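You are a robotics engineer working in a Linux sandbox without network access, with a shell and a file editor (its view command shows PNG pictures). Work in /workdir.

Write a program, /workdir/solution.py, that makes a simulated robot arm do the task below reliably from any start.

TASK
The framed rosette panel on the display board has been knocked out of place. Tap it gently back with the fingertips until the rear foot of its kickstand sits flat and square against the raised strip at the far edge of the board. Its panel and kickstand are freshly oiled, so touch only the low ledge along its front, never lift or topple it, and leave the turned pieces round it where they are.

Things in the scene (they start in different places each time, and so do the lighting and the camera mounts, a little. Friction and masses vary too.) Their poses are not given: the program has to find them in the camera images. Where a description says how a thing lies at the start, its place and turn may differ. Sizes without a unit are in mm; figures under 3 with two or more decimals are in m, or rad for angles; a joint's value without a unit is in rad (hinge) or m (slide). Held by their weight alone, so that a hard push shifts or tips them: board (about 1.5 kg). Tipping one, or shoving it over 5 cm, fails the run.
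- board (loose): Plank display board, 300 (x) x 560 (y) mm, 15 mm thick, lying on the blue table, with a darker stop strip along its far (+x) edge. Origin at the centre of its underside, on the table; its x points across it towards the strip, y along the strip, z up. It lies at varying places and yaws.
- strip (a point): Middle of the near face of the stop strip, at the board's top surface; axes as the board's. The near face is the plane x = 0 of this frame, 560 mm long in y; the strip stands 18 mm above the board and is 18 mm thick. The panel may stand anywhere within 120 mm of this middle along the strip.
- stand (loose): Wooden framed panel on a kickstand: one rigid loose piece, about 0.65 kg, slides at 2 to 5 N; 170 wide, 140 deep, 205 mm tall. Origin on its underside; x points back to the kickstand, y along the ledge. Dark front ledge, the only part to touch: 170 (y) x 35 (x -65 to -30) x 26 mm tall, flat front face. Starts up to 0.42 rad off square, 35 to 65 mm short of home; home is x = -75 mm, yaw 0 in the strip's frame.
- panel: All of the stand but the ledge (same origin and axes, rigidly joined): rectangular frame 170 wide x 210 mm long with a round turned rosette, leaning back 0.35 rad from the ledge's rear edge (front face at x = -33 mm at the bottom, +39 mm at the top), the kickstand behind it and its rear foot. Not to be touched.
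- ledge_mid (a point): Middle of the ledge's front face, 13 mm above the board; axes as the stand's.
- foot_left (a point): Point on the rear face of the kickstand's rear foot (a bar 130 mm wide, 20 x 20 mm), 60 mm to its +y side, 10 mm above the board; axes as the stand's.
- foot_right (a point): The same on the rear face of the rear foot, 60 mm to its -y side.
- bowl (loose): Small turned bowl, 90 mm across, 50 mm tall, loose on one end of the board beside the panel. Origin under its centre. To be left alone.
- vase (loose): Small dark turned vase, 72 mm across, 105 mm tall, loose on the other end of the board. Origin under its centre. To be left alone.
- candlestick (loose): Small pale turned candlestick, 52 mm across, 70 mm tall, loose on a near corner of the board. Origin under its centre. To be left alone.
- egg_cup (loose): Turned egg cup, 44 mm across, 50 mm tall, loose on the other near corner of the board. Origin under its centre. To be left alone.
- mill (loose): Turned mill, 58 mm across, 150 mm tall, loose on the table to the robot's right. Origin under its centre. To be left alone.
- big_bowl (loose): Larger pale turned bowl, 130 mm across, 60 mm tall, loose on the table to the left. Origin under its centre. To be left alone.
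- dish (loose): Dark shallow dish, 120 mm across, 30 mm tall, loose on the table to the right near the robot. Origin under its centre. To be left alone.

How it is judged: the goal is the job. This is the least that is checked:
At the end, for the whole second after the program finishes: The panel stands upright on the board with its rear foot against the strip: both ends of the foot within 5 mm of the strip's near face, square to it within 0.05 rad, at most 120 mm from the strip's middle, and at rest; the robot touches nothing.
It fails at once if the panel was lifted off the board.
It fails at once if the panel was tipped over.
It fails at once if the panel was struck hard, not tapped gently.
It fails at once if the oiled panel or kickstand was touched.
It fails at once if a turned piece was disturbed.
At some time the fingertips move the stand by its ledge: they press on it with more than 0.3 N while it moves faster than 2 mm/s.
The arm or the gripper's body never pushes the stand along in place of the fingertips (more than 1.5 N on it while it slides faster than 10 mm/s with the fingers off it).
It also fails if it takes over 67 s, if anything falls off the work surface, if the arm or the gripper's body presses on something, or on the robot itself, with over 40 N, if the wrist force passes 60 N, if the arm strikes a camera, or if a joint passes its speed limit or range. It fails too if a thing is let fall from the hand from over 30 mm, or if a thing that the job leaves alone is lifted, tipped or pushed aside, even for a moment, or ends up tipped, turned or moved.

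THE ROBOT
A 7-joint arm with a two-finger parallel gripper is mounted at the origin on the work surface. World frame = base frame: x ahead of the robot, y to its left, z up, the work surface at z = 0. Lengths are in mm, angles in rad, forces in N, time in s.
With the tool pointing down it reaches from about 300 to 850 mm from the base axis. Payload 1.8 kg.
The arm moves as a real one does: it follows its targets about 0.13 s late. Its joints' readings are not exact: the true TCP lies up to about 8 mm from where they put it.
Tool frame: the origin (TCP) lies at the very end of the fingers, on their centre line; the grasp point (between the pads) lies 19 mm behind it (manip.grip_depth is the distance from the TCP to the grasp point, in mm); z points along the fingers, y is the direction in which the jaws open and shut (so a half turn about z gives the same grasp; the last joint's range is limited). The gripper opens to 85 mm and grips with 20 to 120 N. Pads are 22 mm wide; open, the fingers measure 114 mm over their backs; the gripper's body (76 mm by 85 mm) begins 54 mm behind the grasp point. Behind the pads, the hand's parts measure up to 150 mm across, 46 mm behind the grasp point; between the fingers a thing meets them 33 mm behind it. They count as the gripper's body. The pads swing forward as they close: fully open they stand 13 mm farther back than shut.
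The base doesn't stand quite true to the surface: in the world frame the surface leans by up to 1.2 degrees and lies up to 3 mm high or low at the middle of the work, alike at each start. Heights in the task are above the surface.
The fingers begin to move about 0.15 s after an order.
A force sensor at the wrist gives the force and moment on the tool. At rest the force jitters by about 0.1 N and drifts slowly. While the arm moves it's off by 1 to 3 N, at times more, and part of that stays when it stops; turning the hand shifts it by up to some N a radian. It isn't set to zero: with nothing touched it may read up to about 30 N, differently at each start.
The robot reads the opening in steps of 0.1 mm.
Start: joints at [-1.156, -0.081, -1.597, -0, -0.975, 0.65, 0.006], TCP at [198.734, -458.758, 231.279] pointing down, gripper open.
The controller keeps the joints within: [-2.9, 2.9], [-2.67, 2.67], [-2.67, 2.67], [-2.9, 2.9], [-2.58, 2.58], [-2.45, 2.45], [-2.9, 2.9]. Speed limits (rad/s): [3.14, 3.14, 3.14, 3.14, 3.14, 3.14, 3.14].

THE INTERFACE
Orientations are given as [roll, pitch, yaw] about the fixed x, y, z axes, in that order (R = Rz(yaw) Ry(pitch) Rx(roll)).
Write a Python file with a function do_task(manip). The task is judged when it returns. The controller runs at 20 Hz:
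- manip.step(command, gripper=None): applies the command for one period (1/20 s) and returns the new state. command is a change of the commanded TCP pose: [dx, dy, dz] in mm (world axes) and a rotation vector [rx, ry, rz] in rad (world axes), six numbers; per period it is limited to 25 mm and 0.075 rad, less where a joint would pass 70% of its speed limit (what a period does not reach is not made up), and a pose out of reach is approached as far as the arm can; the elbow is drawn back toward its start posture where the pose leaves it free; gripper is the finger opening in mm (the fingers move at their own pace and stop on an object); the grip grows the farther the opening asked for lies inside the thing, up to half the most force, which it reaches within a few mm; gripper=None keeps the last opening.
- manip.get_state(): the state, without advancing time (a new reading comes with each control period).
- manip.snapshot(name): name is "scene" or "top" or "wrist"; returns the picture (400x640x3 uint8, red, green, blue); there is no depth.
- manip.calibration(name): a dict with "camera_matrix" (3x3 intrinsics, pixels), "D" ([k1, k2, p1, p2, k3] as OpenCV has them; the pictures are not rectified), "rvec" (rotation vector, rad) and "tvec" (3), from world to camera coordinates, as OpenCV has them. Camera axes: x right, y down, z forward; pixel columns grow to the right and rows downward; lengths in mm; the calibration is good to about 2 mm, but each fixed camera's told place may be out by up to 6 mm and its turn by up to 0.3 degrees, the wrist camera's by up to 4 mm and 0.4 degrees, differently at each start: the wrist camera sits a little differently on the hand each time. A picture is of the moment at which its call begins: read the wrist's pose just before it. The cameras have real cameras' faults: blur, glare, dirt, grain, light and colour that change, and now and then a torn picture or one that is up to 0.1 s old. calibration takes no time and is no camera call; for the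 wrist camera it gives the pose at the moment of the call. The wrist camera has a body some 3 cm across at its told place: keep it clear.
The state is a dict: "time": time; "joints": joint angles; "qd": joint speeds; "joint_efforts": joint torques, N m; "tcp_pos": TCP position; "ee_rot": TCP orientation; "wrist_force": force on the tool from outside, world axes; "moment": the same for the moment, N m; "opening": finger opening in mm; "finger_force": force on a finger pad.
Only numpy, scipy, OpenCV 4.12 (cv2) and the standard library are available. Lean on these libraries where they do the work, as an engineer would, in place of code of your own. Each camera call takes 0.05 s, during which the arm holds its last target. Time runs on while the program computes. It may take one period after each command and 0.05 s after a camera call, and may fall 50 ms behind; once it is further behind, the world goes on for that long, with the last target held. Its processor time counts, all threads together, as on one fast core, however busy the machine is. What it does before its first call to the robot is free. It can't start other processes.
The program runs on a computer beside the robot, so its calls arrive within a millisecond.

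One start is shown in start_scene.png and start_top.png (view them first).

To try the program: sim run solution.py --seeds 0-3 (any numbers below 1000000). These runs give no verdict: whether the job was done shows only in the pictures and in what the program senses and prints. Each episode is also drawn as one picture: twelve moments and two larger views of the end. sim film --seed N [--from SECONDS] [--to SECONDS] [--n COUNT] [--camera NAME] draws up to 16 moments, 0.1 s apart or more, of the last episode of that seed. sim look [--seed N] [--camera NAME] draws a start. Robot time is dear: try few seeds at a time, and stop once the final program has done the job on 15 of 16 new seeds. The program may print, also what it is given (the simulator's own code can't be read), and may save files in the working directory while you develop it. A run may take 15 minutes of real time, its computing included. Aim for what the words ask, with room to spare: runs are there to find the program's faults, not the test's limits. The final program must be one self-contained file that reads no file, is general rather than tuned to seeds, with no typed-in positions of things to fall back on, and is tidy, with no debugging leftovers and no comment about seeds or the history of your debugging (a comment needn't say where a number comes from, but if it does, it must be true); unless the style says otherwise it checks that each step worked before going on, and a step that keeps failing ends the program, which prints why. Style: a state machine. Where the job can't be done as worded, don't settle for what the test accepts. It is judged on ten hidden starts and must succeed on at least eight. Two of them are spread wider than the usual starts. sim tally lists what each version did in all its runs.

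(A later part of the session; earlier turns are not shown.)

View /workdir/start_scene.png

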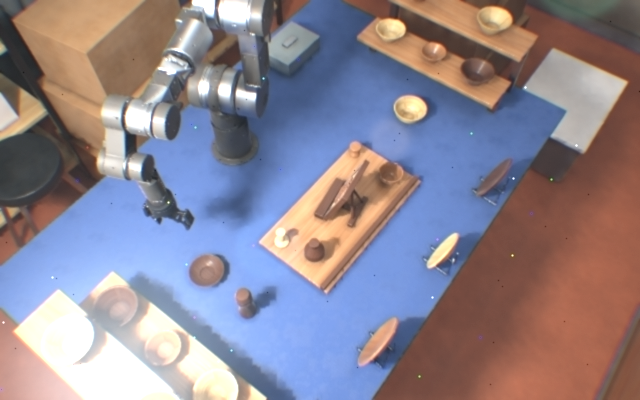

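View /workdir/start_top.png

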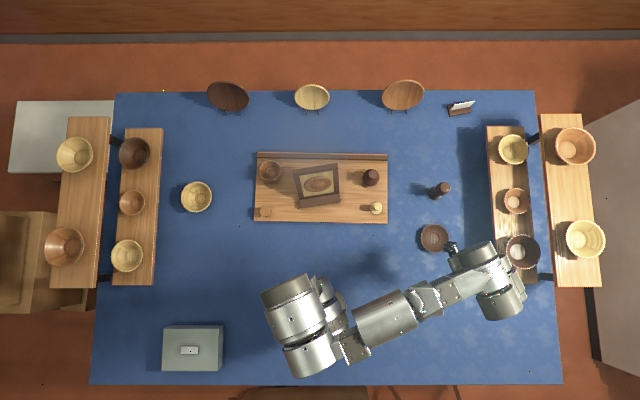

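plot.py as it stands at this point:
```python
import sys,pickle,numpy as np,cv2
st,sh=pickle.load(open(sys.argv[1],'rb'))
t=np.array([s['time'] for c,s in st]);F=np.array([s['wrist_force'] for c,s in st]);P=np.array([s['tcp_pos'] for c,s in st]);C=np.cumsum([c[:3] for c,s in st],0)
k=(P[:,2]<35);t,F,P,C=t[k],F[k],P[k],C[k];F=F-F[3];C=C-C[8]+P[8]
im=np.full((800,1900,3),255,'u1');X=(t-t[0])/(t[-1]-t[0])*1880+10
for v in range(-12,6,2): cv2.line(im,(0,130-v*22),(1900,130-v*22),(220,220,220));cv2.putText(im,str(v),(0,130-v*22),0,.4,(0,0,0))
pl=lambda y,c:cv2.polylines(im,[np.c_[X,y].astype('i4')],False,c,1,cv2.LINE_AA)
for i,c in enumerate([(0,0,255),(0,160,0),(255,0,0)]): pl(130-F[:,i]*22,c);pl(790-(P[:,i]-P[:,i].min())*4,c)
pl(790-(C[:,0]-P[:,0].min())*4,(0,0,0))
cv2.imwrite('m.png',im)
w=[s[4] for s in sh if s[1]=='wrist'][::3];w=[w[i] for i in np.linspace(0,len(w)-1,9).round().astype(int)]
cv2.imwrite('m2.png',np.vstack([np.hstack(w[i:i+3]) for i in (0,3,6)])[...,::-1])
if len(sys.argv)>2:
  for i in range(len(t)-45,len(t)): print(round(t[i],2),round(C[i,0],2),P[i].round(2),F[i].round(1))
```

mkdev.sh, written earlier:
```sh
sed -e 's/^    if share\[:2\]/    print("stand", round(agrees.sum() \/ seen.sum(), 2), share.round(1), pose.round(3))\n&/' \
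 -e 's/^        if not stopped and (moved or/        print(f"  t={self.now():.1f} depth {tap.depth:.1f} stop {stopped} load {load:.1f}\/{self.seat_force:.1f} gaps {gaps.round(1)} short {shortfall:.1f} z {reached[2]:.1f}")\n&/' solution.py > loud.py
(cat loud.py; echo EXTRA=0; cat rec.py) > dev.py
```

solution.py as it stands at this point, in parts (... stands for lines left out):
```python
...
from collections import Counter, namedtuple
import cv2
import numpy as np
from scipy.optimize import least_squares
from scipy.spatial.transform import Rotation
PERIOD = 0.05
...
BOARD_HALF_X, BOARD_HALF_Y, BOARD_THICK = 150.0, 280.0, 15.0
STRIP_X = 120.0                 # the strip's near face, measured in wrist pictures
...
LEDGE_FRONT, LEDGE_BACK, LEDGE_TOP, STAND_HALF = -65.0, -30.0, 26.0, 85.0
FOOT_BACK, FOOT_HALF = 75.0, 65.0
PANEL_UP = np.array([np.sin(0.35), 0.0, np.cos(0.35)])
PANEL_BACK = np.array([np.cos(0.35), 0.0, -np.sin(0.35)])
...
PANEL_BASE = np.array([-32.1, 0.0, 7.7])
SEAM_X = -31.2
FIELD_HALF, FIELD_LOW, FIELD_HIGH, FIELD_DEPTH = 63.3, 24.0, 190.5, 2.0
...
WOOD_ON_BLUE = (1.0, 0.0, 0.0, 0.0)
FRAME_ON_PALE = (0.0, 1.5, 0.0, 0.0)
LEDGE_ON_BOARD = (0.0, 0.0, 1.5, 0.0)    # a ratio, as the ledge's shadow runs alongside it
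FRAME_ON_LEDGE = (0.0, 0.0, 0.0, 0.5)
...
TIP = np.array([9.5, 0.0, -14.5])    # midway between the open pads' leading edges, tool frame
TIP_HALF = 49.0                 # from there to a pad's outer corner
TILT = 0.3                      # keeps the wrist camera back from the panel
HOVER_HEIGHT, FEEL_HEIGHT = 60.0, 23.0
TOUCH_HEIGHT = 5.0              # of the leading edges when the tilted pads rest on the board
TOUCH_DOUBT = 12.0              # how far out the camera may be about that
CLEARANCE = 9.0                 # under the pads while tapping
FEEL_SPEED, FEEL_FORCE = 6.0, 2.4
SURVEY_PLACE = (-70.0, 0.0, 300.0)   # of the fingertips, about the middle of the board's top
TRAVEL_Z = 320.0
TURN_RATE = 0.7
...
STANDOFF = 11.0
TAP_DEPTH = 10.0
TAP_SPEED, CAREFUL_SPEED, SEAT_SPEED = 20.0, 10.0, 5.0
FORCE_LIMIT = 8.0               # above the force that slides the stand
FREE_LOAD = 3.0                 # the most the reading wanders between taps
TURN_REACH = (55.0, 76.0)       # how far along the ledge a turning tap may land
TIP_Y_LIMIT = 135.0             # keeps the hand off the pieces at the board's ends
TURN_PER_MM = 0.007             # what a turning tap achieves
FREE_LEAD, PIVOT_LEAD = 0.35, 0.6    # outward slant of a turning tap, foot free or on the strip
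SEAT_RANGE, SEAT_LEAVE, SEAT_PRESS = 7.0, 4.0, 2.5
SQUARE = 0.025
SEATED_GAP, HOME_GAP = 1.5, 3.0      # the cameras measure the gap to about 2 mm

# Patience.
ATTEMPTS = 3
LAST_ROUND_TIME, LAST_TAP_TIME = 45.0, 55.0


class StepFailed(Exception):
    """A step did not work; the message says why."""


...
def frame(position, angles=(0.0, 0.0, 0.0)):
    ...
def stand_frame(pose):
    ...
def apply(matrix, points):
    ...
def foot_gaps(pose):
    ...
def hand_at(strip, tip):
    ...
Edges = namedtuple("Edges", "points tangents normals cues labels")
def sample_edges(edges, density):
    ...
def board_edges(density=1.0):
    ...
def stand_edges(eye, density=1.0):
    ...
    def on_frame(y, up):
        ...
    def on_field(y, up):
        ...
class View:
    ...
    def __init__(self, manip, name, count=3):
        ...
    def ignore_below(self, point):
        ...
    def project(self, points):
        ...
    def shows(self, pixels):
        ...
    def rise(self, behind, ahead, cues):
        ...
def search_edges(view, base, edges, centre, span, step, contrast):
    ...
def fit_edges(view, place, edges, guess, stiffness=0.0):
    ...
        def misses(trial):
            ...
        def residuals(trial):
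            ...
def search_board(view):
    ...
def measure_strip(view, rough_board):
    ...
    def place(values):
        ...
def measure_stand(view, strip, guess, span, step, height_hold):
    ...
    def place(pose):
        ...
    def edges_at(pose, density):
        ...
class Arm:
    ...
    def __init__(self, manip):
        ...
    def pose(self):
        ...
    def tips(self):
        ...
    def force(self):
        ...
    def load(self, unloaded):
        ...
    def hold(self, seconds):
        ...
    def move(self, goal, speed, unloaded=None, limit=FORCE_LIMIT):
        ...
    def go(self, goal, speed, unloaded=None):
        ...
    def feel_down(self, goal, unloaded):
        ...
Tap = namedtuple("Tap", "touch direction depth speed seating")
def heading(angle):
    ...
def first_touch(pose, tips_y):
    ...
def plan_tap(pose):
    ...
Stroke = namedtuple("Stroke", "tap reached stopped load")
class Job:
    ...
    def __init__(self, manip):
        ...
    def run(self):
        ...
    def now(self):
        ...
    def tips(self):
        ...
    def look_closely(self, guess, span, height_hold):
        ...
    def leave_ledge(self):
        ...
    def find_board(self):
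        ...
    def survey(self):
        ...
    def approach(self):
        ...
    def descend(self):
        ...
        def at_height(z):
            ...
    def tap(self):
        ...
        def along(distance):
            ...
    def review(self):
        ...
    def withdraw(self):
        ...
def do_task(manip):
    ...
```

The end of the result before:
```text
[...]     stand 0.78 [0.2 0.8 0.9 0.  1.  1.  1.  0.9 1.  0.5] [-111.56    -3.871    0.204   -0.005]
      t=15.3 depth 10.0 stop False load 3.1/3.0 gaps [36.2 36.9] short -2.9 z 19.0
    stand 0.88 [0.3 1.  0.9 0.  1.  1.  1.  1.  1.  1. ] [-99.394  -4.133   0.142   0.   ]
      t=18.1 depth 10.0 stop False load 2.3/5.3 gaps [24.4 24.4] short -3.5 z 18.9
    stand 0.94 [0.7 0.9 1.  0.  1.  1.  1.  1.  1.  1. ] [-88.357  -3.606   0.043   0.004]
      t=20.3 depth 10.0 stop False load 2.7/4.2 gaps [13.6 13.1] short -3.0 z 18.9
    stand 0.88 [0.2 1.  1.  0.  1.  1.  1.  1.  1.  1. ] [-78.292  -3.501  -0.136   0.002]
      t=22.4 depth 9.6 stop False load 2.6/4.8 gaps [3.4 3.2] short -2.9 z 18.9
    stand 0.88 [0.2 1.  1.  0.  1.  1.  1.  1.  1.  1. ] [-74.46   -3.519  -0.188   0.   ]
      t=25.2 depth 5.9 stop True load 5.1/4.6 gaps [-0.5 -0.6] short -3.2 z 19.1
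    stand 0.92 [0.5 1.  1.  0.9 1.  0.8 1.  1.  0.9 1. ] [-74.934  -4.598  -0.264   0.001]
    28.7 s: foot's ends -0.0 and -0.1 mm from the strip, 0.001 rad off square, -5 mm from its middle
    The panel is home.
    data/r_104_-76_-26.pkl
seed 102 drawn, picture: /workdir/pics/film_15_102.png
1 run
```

```bash
cd /workdir; python3 plot.py data/r_104_-76_-26.pkl
```

View /workdir/m.png

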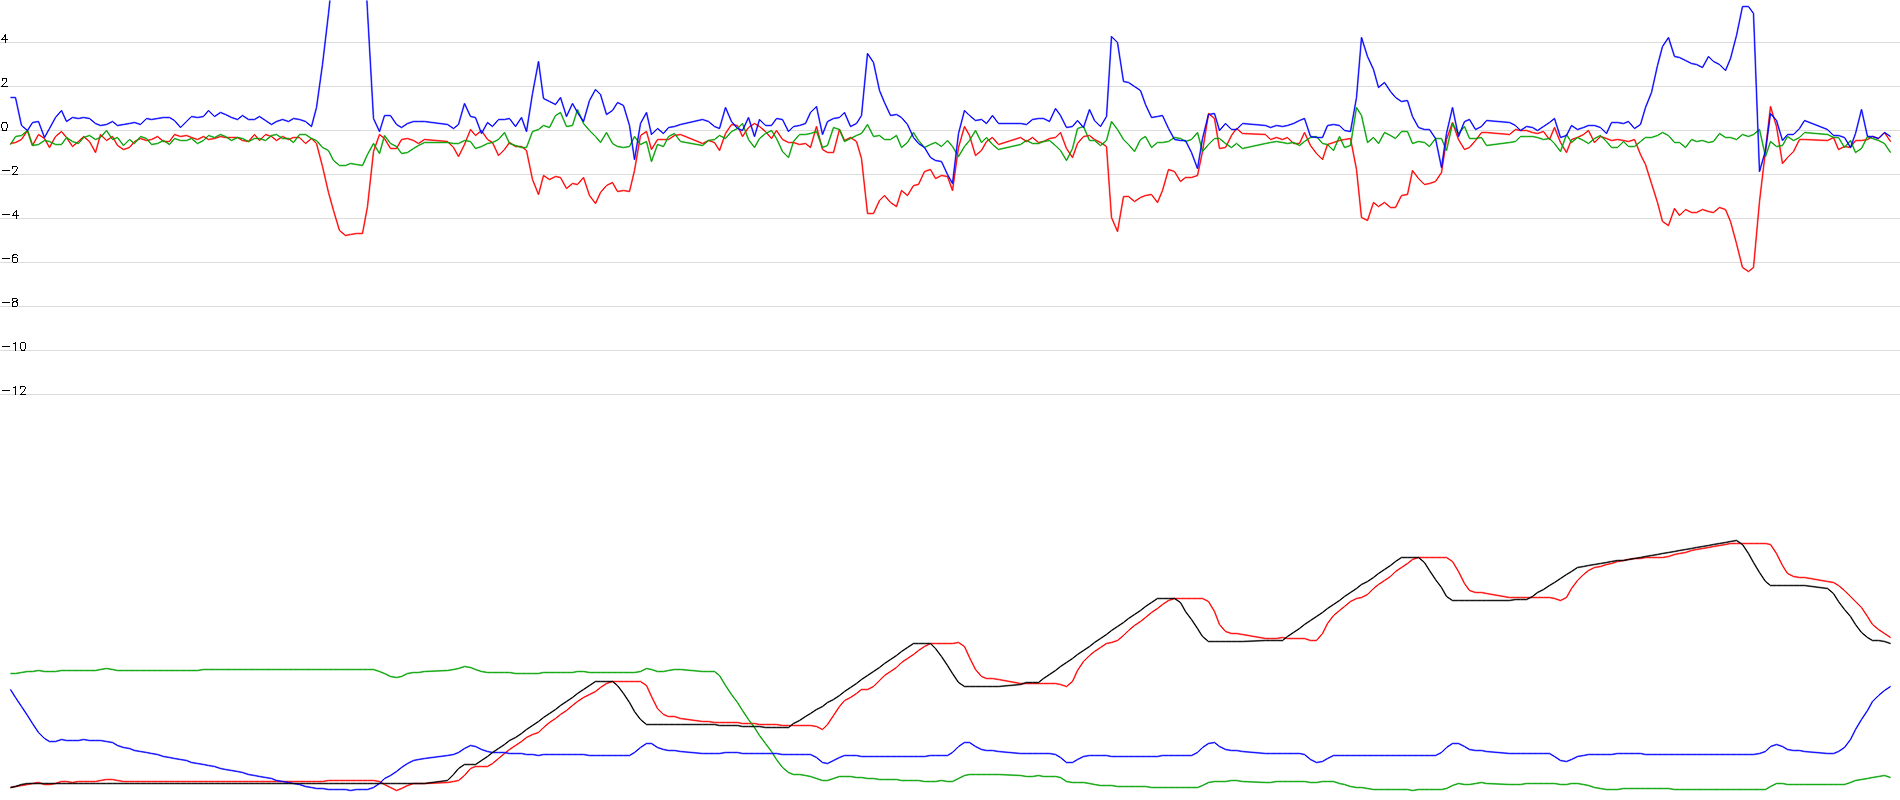

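```bash
cd /workdir; sed -i 's/^FEEL_SPEED, FEEL_FORCE = .*/FEEL_SPEED, FEEL_FORCE = 4.0, 2.2/; s/^HOVER_HEIGHT, FEEL_HEIGHT = .*/HOVER_HEIGHT, FEEL_HEIGHT = 60.0, 21.0/; s/= 45.0, 55.0/= 43.0, 55.0/' solution.py; sim run solution.py --seeds 200-203
```

```text
seed 200: ran (33.72 s, 2.17 s of it while the program computed)
  peaks (forces smoothed over 0.04 s; joint_speed as a share of its limit): {'wrist_N': 7.07, 'joint_speed': 0.31}
  printed:
    6.8 s: foot's ends 41.9 and 55.6 mm from the strip, -0.106 rad off square, 4 mm from its middle
    32.4 s: foot's ends -0.0 and -0.8 mm from the strip, 0.006 rad off square, 7 mm from its middle
    The panel is home.
seed 201: ran (31.99 s, 2.09 s of it while the program computed)
  peaks (forces smoothed over 0.04 s; joint_speed as a share of its limit): {'wrist_N': 6.09, 'joint_speed': 0.25}
  printed:
    6.7 s: foot's ends 48.5 and 43.1 mm from the strip, 0.041 rad off square, 1 mm from its middle
    30.7 s: foot's ends -0.0 and 0.4 mm from the strip, -0.003 rad off square, -3 mm from its middle
    The panel is home.
seed 202: ran (39.62 s, 2.12 s of it while the program computed)
  peaks (forces smoothed over 0.04 s; joint_speed as a share of its limit): {'wrist_N': 6.91, 'joint_speed': 0.23}
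  printed:
    6.6 s: foot's ends 77.8 and 41.6 mm from the strip, 0.282 rad off square, -4 mm from its middle
    38.3 s: foot's ends -0.3 and 0.6 mm from the strip, -0.007 rad off square, -10 mm from its middle
    The panel is home.
seed 203: ran (32.93 s, 2.03 s of it while the program computed)
  peaks (forces smoothed over 0.04 s; joint_speed as a share of its limit): {'wrist_N': 6.78, 'joint_speed': 0.22}
  printed:
    6.2 s: foot's ends 51.4 and 59.0 mm from the strip, -0.059 rad off square, 22 mm from its middle
    31.6 s: foot's ends -1.6 and 0.1 mm from the strip, -0.013 rad off square, 24 mm from its middle
    The panel is home.
seed 200 drawn, picture: /workdir/pics/film_19_200.png
seed 201 drawn, picture: /workdir/pics/film_19_201.png
seed 202 drawn, picture: /workdir/pics/film_19_202.png
seed 203 drawn, picture: /workdir/pics/film_19_203.png
4 run
```

```bash
cd /workdir; sim run solution.py --seeds 204-209
```

```text
seed 204: ran (40.25 s, 2.05 s of it while the program computed)
  peaks (forces smoothed over 0.04 s; joint_speed as a share of its limit): {'wrist_N': 8.8, 'joint_speed': 0.31}
  printed:
    7.0 s: foot's ends 53.0 and 77.6 mm from the strip, -0.190 rad off square, -18 mm from its middle
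    39.0 s: foot's ends -0.5 and -1.0 mm from the strip, 0.004 rad off square, -12 mm from its middle
    The panel is home.
seed 205: ran (38.57 s, 2.07 s of it while the program computed)
  peaks (forces smoothed over 0.04 s; joint_speed as a share of its limit): {'wrist_N': 7.09, 'joint_speed': 0.25}
  printed:
    6.2 s: foot's ends 35.4 and 78.6 mm from the strip, -0.338 rad off square, -22 mm from its middle
    37.3 s: foot's ends -0.9 and 0.0 mm from the strip, -0.007 rad off square, -20 mm from its middle
    The panel is home.
seed 206: ran (35.16 s, 2.11 s of it while the program computed)
  peaks (forces smoothed over 0.04 s; joint_speed as a share of its limit): {'wrist_N': 7.13, 'joint_speed': 0.23}
  printed:
    6.3 s: foot's ends 62.5 and 23.7 mm from the strip, 0.304 rad off square, -24 mm from its middle
    33.9 s: foot's ends 0.1 and -0.4 mm from the strip, 0.004 rad off square, -24 mm from its middle
    The panel is home.
seed 207: ran (31.92 s, 2.08 s of it while the program computed)
  peaks (forces smoothed over 0.04 s; joint_speed as a share of its limit): {'wrist_N': 6.99, 'joint_speed': 0.25}
  printed:
    6.5 s: foot's ends 30.3 and 53.6 mm from the strip, -0.181 rad off square, -1 mm from its middle
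    30.6 s: foot's ends -1.1 and 0.6 mm from the strip, -0.013 rad off square, -1 mm from its middle
    The panel is home.
seed 208: ran (36.43 s, 2.02 s of it while the program computed)
  peaks (forces smoothed over 0.04 s; joint_speed as a share of its limit): {'wrist_N': 8.13, 'joint_speed': 0.23}
  printed:
    6.3 s: foot's ends 68.1 and 20.3 mm from the strip, 0.377 rad off square, 17 mm from its middle
    35.1 s: foot's ends -0.0 and 1.0 mm from the strip, -0.008 rad off square, 16 mm from its middle
    The panel is home.
seed 209: ran (39.03 s, 2.08 s of it while the program computed)
  peaks (forces smoothed over 0.04 s; joint_speed as a share of its limit): {'wrist_N': 7.74, 'joint_speed': 0.29}
  printed:
    6.8 s: foot's ends 72.6 and 50.1 mm from the strip, 0.174 rad off square, 15 mm from its middle
    37.7 s: foot's ends -1.3 and -1.2 mm from the strip, -0.001 rad off square, 10 mm from its middle
    The panel is home.
seed 204 drawn, picture: /workdir/pics/film_25_204.png
seed 205 drawn, picture: /workdir/pics/film_25_205.png
seed 206 drawn, picture: /workdir/pics/film_25_206.png
seed 207 drawn, picture: /workdir/pics/film_25_207.png
seed 208 drawn, picture: /workdir/pics/film_25_208.png
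seed 209 drawn, picture: /workdir/pics/film_25_209.png
6 run
```

```bash
cd /workdir; sim run solution.py --seeds 210-215; python3 - <<'E'
import cv2,glob,numpy as np
T=[];W=[]
for s in range(200,216):
    im=cv2.imread(glob.glob(f'pics/film_*_{s}.png')[0])
    a=im[0:225,0:300];b=im[450:675,900:1200]
    d=np.clip(cv2.absdiff(a,b).astype(int)*3,0,255).astype('u1')
    d=cv2.resize(d[50:200,70:250],None,fx=2.6,fy=2.6);cv2.putText(d,str(s),(5,20),0,.7,(0,255,255),2);T.append(d)
    w=cv2.resize(im[675:1050,:600],(468,292));cv2.putText(w,str(s),(5,20),0,.7,(0,255,255),2);W.append(w)
for n,L in(('m.png',T),('m2.png',W)): cv2.imwrite(n,np.vstack([np.hstack(L[i:i+4]) for i in range(0,16,4)]))
E
sim tally
```

View /workdir/m.png

View /workdir/m2.png

```text
seed 210: ran (37.5 s, 2.05 s of it while the program computed)
  peaks (forces smoothed over 0.04 s; joint_speed as a share of its limit): {'wrist_N': 7.63, 'joint_speed': 0.31}
  printed:
    6.7 s: foot's ends 62.5 and 66.8 mm from the strip, -0.033 rad off square, 4 mm from its middle
    36.2 s: foot's ends 0.1 and -0.1 mm from the strip, 0.001 rad off square, 9 mm from its middle
    The panel is home.
seed 211: ran (34.07 s, 2.07 s of it while the program computed)
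  peaks (forces smoothed over 0.04 s; joint_speed as a share of its limit): {'wrist_N': 6.56, 'joint_speed': 0.25}
  printed:
    6.6 s: foot's ends 59.6 and 52.5 mm from the strip, 0.054 rad off square, 30 mm from its middle
    32.8 s: foot's ends -0.9 and 0.5 mm from the strip, -0.011 rad off square, 24 mm from its middle
    The panel is home.
seed 212: ran (38.39 s, 2.04 s of it while the program computed)
  peaks (forces smoothed over 0.04 s; joint_speed as a share of its limit): {'wrist_N': 7.64, 'joint_speed': 0.17}
  printed:
    6.5 s: foot's ends 68.5 and 53.3 mm from the strip, 0.117 rad off square, -22 mm from its middle
    37.1 s: foot's ends 0.0 and -0.2 mm from the strip, 0.002 rad off square, -29 mm from its middle
    The panel is home.
seed 213: ran (40.68 s, 2.03 s of it while the program computed)
  peaks (forces smoothed over 0.04 s; joint_speed as a share of its limit): {'wrist_N': 7.35, 'joint_speed': 0.27}
  printed:
    6.7 s: foot's ends 35.3 and 79.6 mm from the strip, -0.348 rad off square, 20 mm from its middle
    39.4 s: foot's ends -1.2 and 0.5 mm from the strip, -0.013 rad off square, 23 mm from its middle
    The panel is home.
seed 214: ran (39.18 s, 2.03 s of it while the program computed)
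  peaks (forces smoothed over 0.04 s; joint_speed as a share of its limit): {'wrist_N': 7.48, 'joint_speed': 0.17}
  printed:
    6.5 s: foot's ends 31.7 and 83.1 mm from the strip, -0.407 rad off square, 19 mm from its middle
    37.9 s: foot's ends 0.3 and 1.2 mm from the strip, -0.007 rad off square, 19 mm from its middle
    The panel is home.
seed 215: ran (33.46 s, 2.01 s of it while the program computed)
  peaks (forces smoothed over 0.04 s; joint_speed as a share of its limit): {'wrist_N': 7.17, 'joint_speed': 0.19}
  printed:
    6.4 s: foot's ends 54.6 and 45.2 mm from the strip, 0.072 rad off square, -26 mm from its middle
    32.2 s: foot's ends -0.6 and -0.7 mm from the strip, 0.001 rad off square, -30 mm from its middle
    The panel is home.
seed 210 drawn, picture: /workdir/pics/film_31_210.png
seed 211 drawn, picture: /workdir/pics/film_31_211.png
seed 212 drawn, picture: /workdir/pics/film_31_212.png
seed 213 drawn, picture: /workdir/pics/film_31_213.png
seed 214 drawn, picture: /workdir/pics/film_31_214.png
seed 215 drawn, picture: /workdir/pics/film_31_215.png
6 run
version 1, probe.py: 1 runs, on seeds 0; peak wrist force 1 N, highest fall 0 mm, largest shift of a thing to be left alone 0 mm
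version 2, probe.py: 3 runs, on seeds 1-3; peak wrist force 2 N, highest fall 0 mm, largest shift of a thing to be left alone 0 mm
version 3, dev.py: 1 runs, on seeds 2; peak wrist force 10 N, highest fall 0 mm, largest shift of a thing to be left alone 0 mm
version 4, dev.py: 3 runs, on seeds 3,13,16; peak wrist force 8 N, highest fall 0 mm, largest shift of a thing to be left alone 0 mm
version 5, dev.py: 1 runs, on seeds 21; peak wrist force 6 N, highest fall 0 mm, largest shift of a thing to be left alone 0 mm
version 6, solution.py: 4 runs, on seeds 100-103; peak wrist force 42 N, highest fall 0 mm, largest shift of a thing to be left alone 34 mm
version 7, dev.py: 1 runs, on seeds 102; peak wrist force 43 N, highest fall 0 mm, largest shift of a thing to be left alone 26 mm
version 8, dev.py: 1 runs, on seeds 102; peak wrist force 10 N, highest fall 0 mm, largest shift of a thing to be left alone 0 mm
version 9, solution.py as it stands: 16 runs, on seeds 200-215; peak wrist force 9 N, highest fall 0 mm, largest shift of a thing to be left alone 0 mm
```

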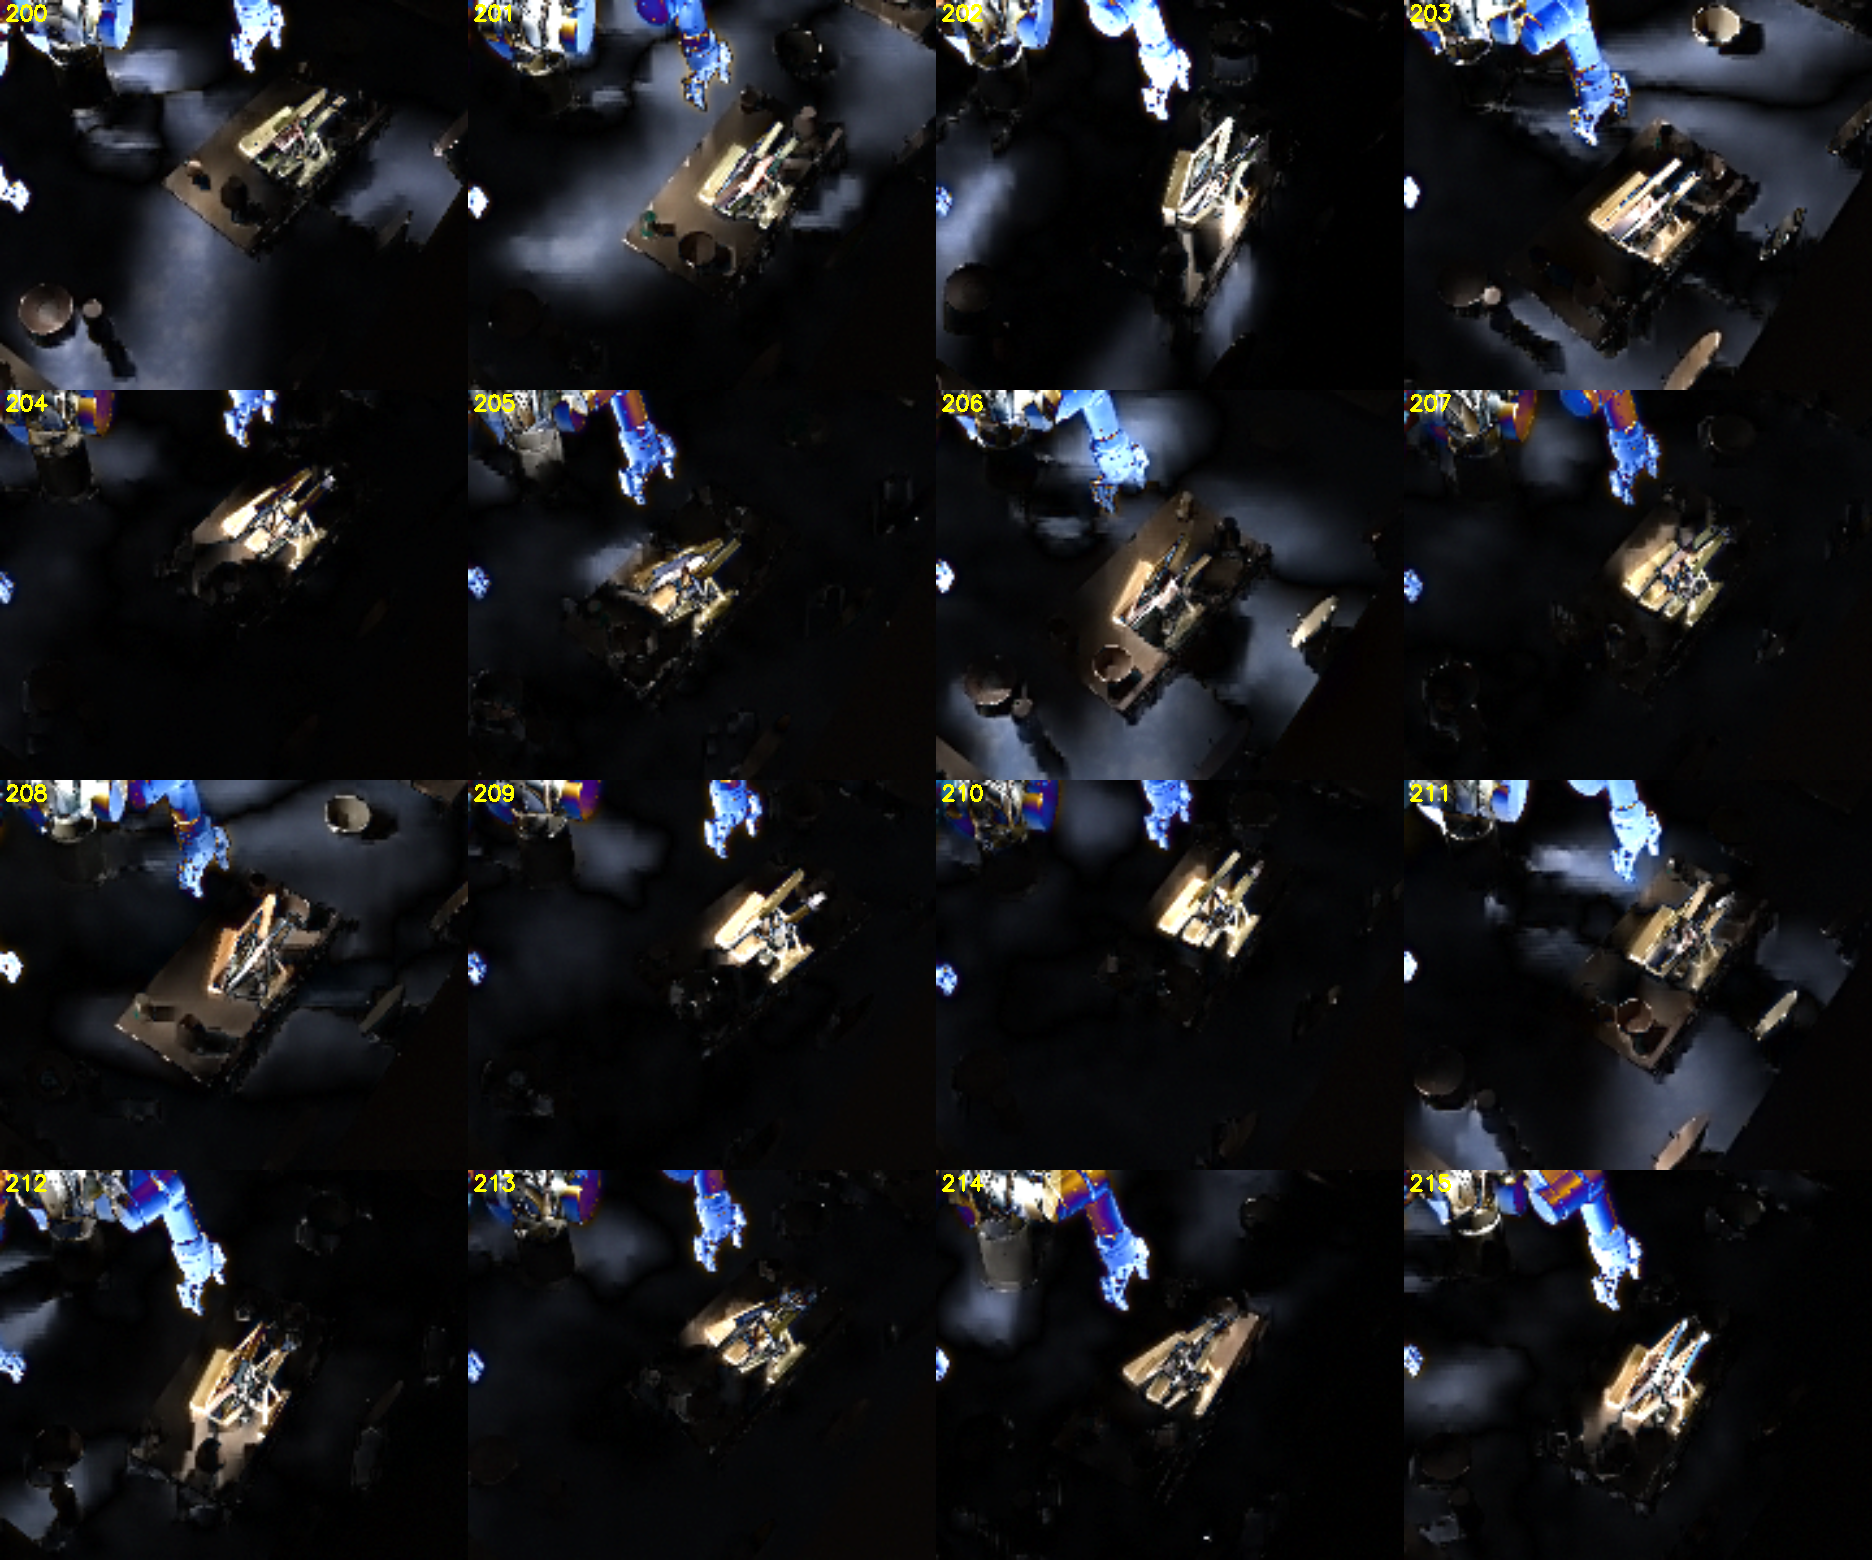

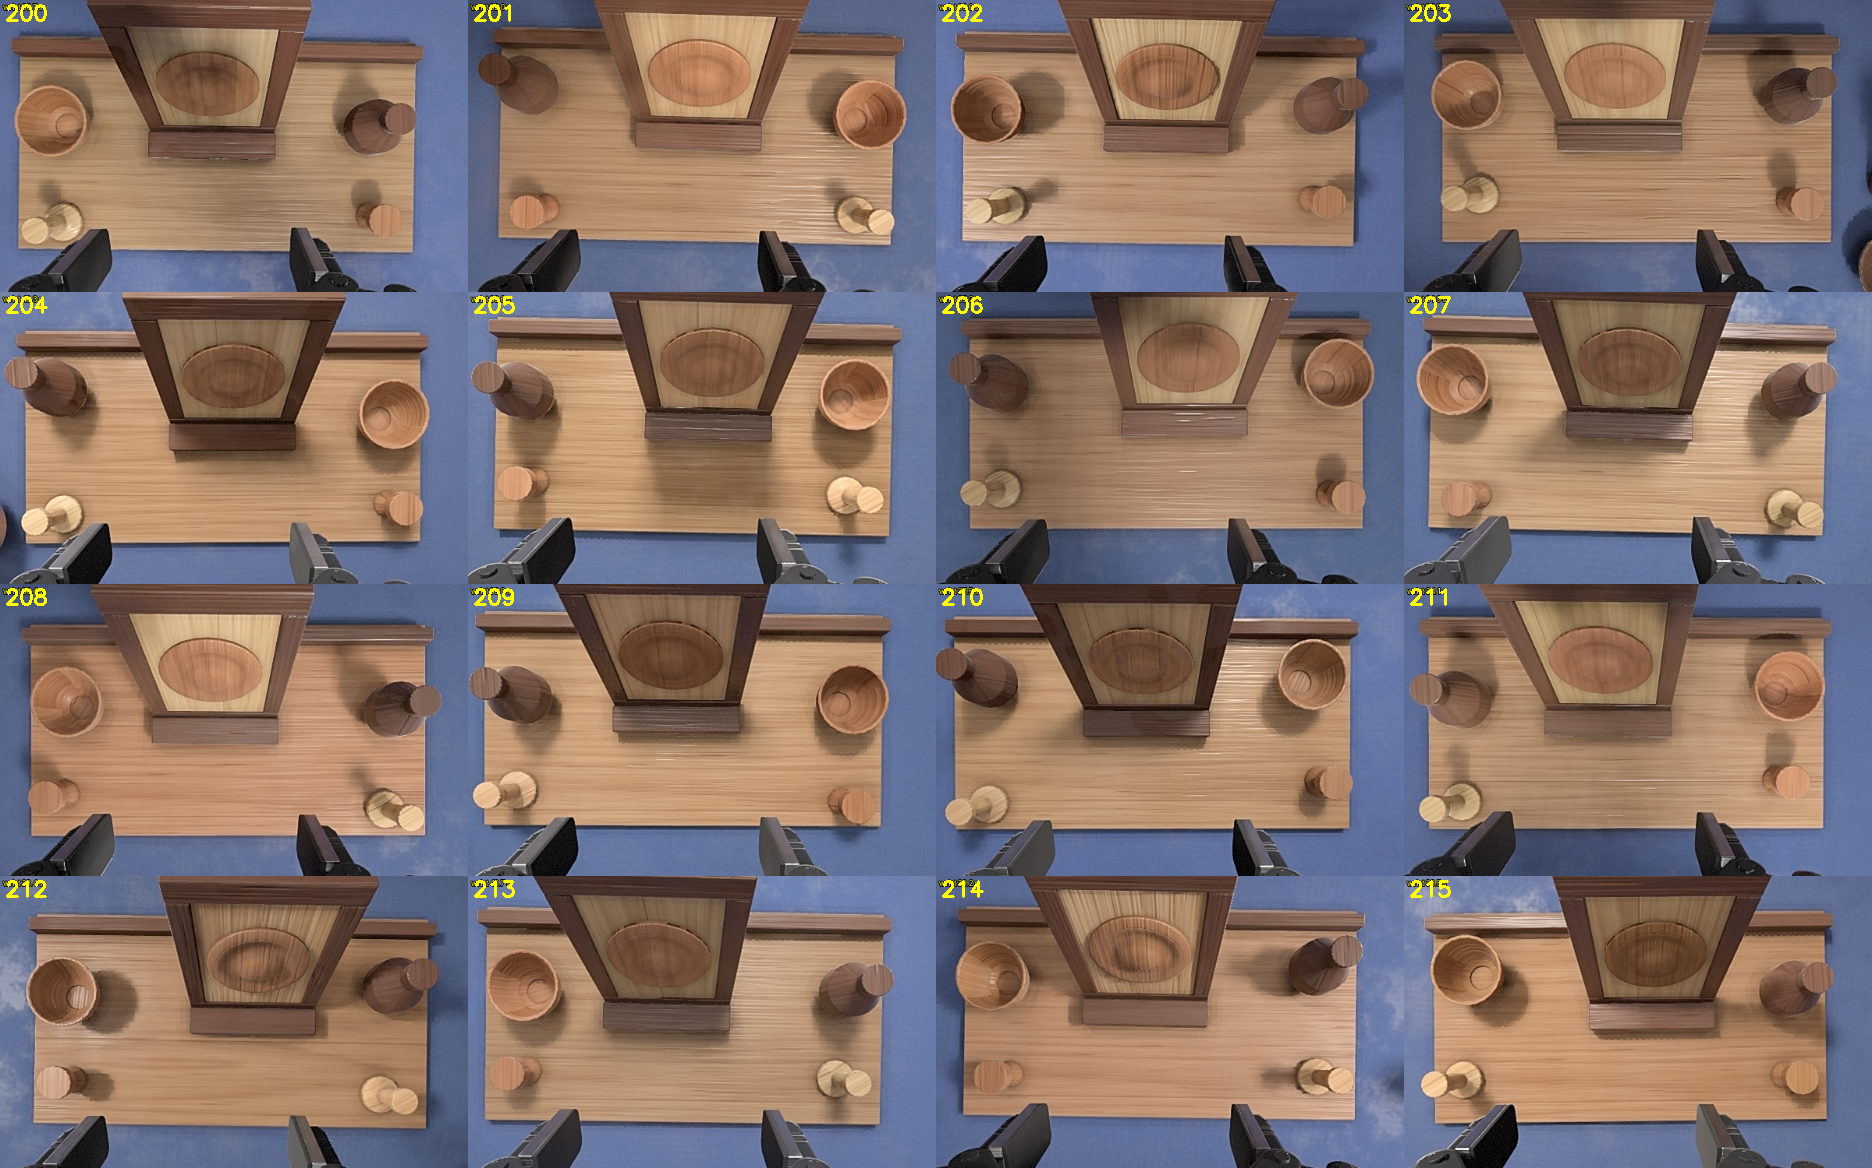

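```bash
cd /workdir; grep -n "print(\|open(\|seed" solution.py; python3 -m pyflakes solution.py 2>&1 | head -3; mkdir -p scratch; mv cal.py dev.py ev.py loud.py meas.py mkdev.sh off.py plot.py probe.py rec.py rep.py stress.py t.py v.py m*.png data scratch/; ls; sim tally | tail -1
```

```text
441:                print(f"{name} failed: {reason}")
443:                    print(f"Giving up: {name} has failed {ATTEMPTS} times.")
495:        print(f"{self.now():.1f} s: foot's ends {gaps[0]:.1f} and {gaps[1]:.1f} mm from the strip, "
498:            print("The panel is home.")
501:            print("Giving up: the panel is not home, and the tries or the time are used up.")
pics
scratch
solution.py
start_scene.png
start_top.png
version 9, solution.py as it stands: 16 runs, on seeds 200-215; peak wrist force 9 N, highest fall 0 mm, largest shift of a thing to be left alone 0 mm
```

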